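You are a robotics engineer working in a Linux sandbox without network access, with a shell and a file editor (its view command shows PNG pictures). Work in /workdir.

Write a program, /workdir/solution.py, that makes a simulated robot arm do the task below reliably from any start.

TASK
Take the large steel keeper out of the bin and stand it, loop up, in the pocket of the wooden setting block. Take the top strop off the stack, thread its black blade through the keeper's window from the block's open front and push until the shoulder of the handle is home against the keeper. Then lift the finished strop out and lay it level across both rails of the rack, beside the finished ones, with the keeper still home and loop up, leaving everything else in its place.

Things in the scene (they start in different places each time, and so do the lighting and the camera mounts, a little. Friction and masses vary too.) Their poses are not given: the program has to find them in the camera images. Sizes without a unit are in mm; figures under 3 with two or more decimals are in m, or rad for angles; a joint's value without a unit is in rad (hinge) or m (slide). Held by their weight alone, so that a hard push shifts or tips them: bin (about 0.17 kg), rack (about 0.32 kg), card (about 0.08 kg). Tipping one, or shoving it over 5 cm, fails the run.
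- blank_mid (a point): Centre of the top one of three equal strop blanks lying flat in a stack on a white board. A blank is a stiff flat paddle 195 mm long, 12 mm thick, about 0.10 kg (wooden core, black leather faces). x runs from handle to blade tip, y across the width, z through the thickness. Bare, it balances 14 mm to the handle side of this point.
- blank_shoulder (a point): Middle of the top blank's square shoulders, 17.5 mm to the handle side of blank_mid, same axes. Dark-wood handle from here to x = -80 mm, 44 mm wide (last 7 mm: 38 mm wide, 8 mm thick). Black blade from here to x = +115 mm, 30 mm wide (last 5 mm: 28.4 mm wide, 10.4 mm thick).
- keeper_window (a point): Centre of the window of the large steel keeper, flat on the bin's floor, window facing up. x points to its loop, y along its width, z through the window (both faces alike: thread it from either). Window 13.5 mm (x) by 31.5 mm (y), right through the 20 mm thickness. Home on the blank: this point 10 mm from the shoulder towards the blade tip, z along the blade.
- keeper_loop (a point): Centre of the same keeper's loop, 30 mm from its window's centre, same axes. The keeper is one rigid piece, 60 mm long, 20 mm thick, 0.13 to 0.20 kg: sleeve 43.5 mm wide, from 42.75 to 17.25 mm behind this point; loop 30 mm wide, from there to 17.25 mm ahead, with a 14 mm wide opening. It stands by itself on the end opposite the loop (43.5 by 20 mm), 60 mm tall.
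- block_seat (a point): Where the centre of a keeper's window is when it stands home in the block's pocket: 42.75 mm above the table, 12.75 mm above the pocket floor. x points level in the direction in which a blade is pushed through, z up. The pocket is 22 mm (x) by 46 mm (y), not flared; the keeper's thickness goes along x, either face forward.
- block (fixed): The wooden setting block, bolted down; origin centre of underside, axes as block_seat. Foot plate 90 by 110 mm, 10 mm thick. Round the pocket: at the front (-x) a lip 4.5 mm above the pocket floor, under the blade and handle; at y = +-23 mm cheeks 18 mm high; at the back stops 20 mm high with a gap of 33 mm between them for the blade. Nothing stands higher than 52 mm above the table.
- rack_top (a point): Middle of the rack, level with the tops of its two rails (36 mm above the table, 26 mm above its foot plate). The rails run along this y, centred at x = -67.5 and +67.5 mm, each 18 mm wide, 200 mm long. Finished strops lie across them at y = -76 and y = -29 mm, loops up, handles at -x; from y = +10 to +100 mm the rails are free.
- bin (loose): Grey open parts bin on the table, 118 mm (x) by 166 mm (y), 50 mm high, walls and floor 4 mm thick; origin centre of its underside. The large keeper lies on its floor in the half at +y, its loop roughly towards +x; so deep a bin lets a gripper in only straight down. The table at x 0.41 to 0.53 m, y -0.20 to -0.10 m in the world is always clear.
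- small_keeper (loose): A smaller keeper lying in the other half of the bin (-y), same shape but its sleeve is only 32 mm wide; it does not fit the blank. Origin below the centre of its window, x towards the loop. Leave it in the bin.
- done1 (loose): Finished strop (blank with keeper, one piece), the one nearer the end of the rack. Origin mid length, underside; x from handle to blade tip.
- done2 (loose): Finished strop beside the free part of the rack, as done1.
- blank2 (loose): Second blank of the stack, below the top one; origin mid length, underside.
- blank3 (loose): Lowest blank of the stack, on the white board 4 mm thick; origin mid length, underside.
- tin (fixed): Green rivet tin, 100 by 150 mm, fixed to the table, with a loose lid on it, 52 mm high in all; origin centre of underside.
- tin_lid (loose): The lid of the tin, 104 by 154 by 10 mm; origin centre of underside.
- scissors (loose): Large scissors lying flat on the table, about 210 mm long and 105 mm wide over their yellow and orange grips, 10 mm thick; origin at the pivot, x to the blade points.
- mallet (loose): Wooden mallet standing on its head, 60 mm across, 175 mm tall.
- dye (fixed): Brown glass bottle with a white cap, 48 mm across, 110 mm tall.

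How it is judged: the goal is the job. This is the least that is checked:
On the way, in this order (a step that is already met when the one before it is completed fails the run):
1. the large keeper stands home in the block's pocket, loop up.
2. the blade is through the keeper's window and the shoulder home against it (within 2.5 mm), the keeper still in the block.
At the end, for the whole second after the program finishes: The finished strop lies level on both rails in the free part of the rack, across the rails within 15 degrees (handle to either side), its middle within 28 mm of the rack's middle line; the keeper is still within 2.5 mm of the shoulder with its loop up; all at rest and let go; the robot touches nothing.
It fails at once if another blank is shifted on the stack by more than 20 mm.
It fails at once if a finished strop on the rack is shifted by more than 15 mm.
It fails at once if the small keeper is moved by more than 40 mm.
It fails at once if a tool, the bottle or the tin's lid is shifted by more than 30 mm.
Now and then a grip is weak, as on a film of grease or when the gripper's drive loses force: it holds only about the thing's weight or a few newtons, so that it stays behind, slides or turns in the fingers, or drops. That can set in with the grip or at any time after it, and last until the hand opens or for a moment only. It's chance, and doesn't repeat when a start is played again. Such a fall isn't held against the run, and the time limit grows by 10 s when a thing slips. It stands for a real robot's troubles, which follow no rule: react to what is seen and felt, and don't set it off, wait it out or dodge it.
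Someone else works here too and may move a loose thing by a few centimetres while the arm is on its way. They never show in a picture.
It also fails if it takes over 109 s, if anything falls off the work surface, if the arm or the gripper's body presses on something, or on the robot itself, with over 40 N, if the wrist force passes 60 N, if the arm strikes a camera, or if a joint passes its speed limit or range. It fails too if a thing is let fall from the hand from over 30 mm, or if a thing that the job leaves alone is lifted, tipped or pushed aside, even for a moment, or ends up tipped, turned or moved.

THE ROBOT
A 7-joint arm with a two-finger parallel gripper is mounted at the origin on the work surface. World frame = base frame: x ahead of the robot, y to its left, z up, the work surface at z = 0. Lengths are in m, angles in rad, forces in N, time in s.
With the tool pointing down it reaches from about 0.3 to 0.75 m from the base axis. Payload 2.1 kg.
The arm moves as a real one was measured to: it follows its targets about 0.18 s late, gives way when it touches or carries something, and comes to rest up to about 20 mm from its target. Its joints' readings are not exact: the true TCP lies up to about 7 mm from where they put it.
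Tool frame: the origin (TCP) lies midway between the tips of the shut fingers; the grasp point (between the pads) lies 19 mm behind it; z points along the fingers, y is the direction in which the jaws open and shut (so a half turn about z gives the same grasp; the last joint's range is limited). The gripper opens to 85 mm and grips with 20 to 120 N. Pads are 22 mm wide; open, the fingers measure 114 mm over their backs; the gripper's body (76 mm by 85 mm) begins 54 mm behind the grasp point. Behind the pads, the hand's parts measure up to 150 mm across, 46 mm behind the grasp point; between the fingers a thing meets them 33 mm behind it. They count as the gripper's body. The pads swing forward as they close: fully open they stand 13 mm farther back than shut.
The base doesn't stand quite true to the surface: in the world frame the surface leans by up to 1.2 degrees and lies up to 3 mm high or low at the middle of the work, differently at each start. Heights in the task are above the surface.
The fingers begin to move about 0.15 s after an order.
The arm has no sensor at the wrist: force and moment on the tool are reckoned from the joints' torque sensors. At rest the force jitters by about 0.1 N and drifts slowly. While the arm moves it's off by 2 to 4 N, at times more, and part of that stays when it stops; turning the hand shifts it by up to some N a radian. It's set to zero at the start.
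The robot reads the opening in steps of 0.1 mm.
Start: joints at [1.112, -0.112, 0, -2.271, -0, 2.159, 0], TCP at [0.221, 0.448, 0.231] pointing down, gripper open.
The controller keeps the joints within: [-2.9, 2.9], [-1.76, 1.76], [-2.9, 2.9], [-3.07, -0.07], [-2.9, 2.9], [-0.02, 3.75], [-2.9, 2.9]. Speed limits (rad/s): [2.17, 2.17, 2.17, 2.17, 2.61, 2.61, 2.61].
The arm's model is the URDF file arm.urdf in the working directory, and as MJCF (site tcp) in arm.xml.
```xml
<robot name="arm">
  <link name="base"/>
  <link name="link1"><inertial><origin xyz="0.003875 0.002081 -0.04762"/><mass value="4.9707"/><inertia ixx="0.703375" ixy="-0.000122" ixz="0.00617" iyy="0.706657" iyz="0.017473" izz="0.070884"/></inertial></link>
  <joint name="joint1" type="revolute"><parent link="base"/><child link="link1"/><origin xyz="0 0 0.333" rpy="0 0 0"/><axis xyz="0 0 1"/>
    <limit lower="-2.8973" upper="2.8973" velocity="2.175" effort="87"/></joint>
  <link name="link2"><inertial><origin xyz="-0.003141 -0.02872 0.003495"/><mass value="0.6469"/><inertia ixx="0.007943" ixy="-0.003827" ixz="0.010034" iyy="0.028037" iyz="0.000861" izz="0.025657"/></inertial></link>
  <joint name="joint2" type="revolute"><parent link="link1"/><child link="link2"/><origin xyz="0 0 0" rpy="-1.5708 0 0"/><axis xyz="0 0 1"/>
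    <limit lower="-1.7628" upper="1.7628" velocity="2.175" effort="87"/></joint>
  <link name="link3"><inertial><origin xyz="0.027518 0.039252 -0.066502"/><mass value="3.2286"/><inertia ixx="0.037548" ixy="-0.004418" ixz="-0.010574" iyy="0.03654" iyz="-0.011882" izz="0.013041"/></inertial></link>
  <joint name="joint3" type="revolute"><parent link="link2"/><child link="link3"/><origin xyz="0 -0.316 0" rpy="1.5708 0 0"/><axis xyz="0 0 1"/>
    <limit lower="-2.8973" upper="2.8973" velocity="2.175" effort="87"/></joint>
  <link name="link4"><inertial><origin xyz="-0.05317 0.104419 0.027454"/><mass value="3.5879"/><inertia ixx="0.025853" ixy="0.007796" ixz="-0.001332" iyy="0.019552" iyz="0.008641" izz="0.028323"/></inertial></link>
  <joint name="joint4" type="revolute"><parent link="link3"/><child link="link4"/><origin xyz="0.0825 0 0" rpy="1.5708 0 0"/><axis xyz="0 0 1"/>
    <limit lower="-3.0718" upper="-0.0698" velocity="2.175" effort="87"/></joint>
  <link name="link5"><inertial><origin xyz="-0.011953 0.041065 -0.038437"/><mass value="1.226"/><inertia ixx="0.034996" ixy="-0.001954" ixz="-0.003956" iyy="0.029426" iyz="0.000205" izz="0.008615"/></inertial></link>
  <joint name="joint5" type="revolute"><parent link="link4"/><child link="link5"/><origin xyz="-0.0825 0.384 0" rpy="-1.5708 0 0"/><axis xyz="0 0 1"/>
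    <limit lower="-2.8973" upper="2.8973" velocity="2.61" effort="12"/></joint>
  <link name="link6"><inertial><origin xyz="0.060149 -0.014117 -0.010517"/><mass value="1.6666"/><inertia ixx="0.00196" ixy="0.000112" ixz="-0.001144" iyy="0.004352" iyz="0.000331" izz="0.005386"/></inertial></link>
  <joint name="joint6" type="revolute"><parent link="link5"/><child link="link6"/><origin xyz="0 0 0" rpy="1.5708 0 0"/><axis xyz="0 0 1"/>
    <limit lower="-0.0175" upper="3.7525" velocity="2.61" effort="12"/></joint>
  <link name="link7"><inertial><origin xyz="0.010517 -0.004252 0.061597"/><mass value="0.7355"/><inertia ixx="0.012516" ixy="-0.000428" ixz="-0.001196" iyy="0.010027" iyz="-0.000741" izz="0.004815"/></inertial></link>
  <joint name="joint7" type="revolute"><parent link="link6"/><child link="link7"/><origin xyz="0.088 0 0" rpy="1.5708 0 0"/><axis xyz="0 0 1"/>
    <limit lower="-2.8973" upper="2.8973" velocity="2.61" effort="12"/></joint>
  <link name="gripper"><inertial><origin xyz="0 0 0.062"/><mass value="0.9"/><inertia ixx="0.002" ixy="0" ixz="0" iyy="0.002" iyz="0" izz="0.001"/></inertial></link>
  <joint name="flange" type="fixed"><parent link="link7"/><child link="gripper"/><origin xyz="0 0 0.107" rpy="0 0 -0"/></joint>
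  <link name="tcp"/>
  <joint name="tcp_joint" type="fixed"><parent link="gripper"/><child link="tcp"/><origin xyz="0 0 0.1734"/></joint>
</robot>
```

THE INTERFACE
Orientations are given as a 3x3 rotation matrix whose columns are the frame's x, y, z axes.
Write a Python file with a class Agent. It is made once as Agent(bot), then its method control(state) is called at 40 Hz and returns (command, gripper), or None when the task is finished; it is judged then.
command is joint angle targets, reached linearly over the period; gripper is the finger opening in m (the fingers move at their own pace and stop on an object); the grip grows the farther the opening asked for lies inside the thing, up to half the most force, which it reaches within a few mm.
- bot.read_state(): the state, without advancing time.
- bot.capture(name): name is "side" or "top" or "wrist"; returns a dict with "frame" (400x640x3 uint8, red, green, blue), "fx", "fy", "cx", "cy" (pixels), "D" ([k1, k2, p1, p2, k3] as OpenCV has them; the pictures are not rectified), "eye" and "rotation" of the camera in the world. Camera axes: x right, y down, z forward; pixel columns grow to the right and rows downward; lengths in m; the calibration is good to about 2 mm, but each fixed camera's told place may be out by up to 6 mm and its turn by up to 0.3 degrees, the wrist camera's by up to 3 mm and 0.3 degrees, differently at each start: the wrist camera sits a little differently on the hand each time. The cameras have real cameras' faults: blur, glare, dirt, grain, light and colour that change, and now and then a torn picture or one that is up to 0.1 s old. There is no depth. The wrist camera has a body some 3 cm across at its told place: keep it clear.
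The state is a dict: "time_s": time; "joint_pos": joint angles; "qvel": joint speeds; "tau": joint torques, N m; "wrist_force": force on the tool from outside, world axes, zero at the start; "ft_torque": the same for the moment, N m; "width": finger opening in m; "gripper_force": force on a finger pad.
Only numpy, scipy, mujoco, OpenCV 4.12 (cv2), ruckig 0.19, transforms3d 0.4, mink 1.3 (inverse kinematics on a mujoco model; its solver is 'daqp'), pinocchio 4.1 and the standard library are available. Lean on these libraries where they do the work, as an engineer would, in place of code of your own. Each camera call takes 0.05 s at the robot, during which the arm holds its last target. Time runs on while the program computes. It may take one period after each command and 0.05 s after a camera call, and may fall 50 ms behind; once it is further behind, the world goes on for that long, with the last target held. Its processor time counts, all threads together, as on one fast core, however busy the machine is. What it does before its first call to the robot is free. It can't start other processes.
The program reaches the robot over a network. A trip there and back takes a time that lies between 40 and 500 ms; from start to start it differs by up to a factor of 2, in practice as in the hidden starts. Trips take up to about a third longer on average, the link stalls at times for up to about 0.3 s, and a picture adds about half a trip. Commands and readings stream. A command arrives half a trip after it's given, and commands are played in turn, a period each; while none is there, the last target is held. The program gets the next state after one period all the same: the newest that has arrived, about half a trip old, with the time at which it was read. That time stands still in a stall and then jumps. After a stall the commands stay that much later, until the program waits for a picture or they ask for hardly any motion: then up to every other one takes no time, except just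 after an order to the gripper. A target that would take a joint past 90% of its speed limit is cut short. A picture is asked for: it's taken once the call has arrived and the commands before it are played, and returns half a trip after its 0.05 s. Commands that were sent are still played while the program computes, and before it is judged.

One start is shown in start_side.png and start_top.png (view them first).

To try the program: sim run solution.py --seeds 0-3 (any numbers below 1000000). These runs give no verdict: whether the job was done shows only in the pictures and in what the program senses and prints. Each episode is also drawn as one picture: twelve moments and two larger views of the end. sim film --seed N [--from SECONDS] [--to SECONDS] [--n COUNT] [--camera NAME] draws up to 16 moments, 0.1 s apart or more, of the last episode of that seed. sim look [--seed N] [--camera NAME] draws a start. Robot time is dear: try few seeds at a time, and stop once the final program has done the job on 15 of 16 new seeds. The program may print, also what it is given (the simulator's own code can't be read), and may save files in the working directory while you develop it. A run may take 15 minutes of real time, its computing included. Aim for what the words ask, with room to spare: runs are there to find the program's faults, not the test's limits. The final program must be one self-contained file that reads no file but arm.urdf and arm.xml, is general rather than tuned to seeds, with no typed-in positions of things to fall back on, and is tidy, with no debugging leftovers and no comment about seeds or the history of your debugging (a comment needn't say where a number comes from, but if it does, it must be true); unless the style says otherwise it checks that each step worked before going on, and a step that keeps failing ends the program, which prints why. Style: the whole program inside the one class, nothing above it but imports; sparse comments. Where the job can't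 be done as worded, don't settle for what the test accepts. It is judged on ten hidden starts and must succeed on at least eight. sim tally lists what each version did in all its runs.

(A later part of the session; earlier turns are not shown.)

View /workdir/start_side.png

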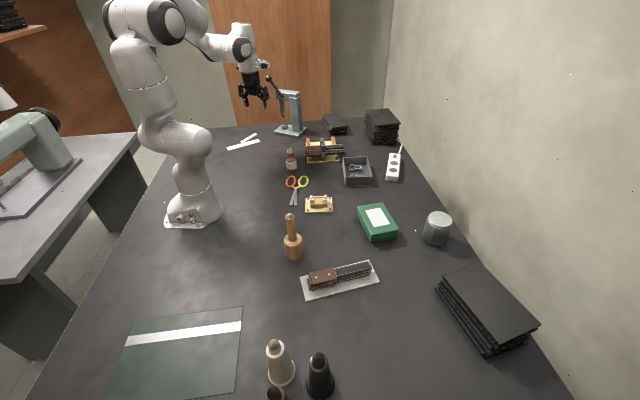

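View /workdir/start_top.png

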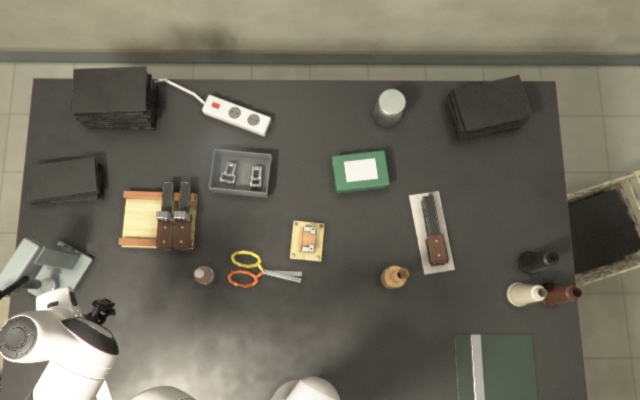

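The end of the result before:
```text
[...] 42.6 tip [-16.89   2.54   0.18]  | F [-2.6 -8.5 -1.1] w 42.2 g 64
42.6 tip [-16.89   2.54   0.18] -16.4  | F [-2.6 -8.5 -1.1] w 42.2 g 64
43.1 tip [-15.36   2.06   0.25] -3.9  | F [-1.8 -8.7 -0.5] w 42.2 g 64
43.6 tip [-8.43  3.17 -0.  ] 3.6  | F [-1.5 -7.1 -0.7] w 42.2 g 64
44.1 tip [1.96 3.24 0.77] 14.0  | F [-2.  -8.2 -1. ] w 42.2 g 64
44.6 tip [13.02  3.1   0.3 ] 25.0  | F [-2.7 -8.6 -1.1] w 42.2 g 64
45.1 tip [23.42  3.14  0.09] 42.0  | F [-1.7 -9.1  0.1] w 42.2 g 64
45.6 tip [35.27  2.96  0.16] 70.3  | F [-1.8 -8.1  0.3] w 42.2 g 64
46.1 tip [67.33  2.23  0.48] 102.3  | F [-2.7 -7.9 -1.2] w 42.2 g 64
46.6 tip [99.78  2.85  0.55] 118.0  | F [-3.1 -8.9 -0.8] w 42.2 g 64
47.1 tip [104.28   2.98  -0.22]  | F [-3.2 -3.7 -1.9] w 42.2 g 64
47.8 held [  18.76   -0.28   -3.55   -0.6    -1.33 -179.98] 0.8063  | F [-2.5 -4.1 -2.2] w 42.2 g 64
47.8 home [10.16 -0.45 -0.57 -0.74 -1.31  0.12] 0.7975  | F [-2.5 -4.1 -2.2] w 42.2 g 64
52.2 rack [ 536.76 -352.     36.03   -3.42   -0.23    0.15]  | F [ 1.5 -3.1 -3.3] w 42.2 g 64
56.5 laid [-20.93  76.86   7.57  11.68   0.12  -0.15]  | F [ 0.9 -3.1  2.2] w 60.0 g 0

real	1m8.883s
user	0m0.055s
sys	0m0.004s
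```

View /workdir/m4.png

View /workdir/m5.png

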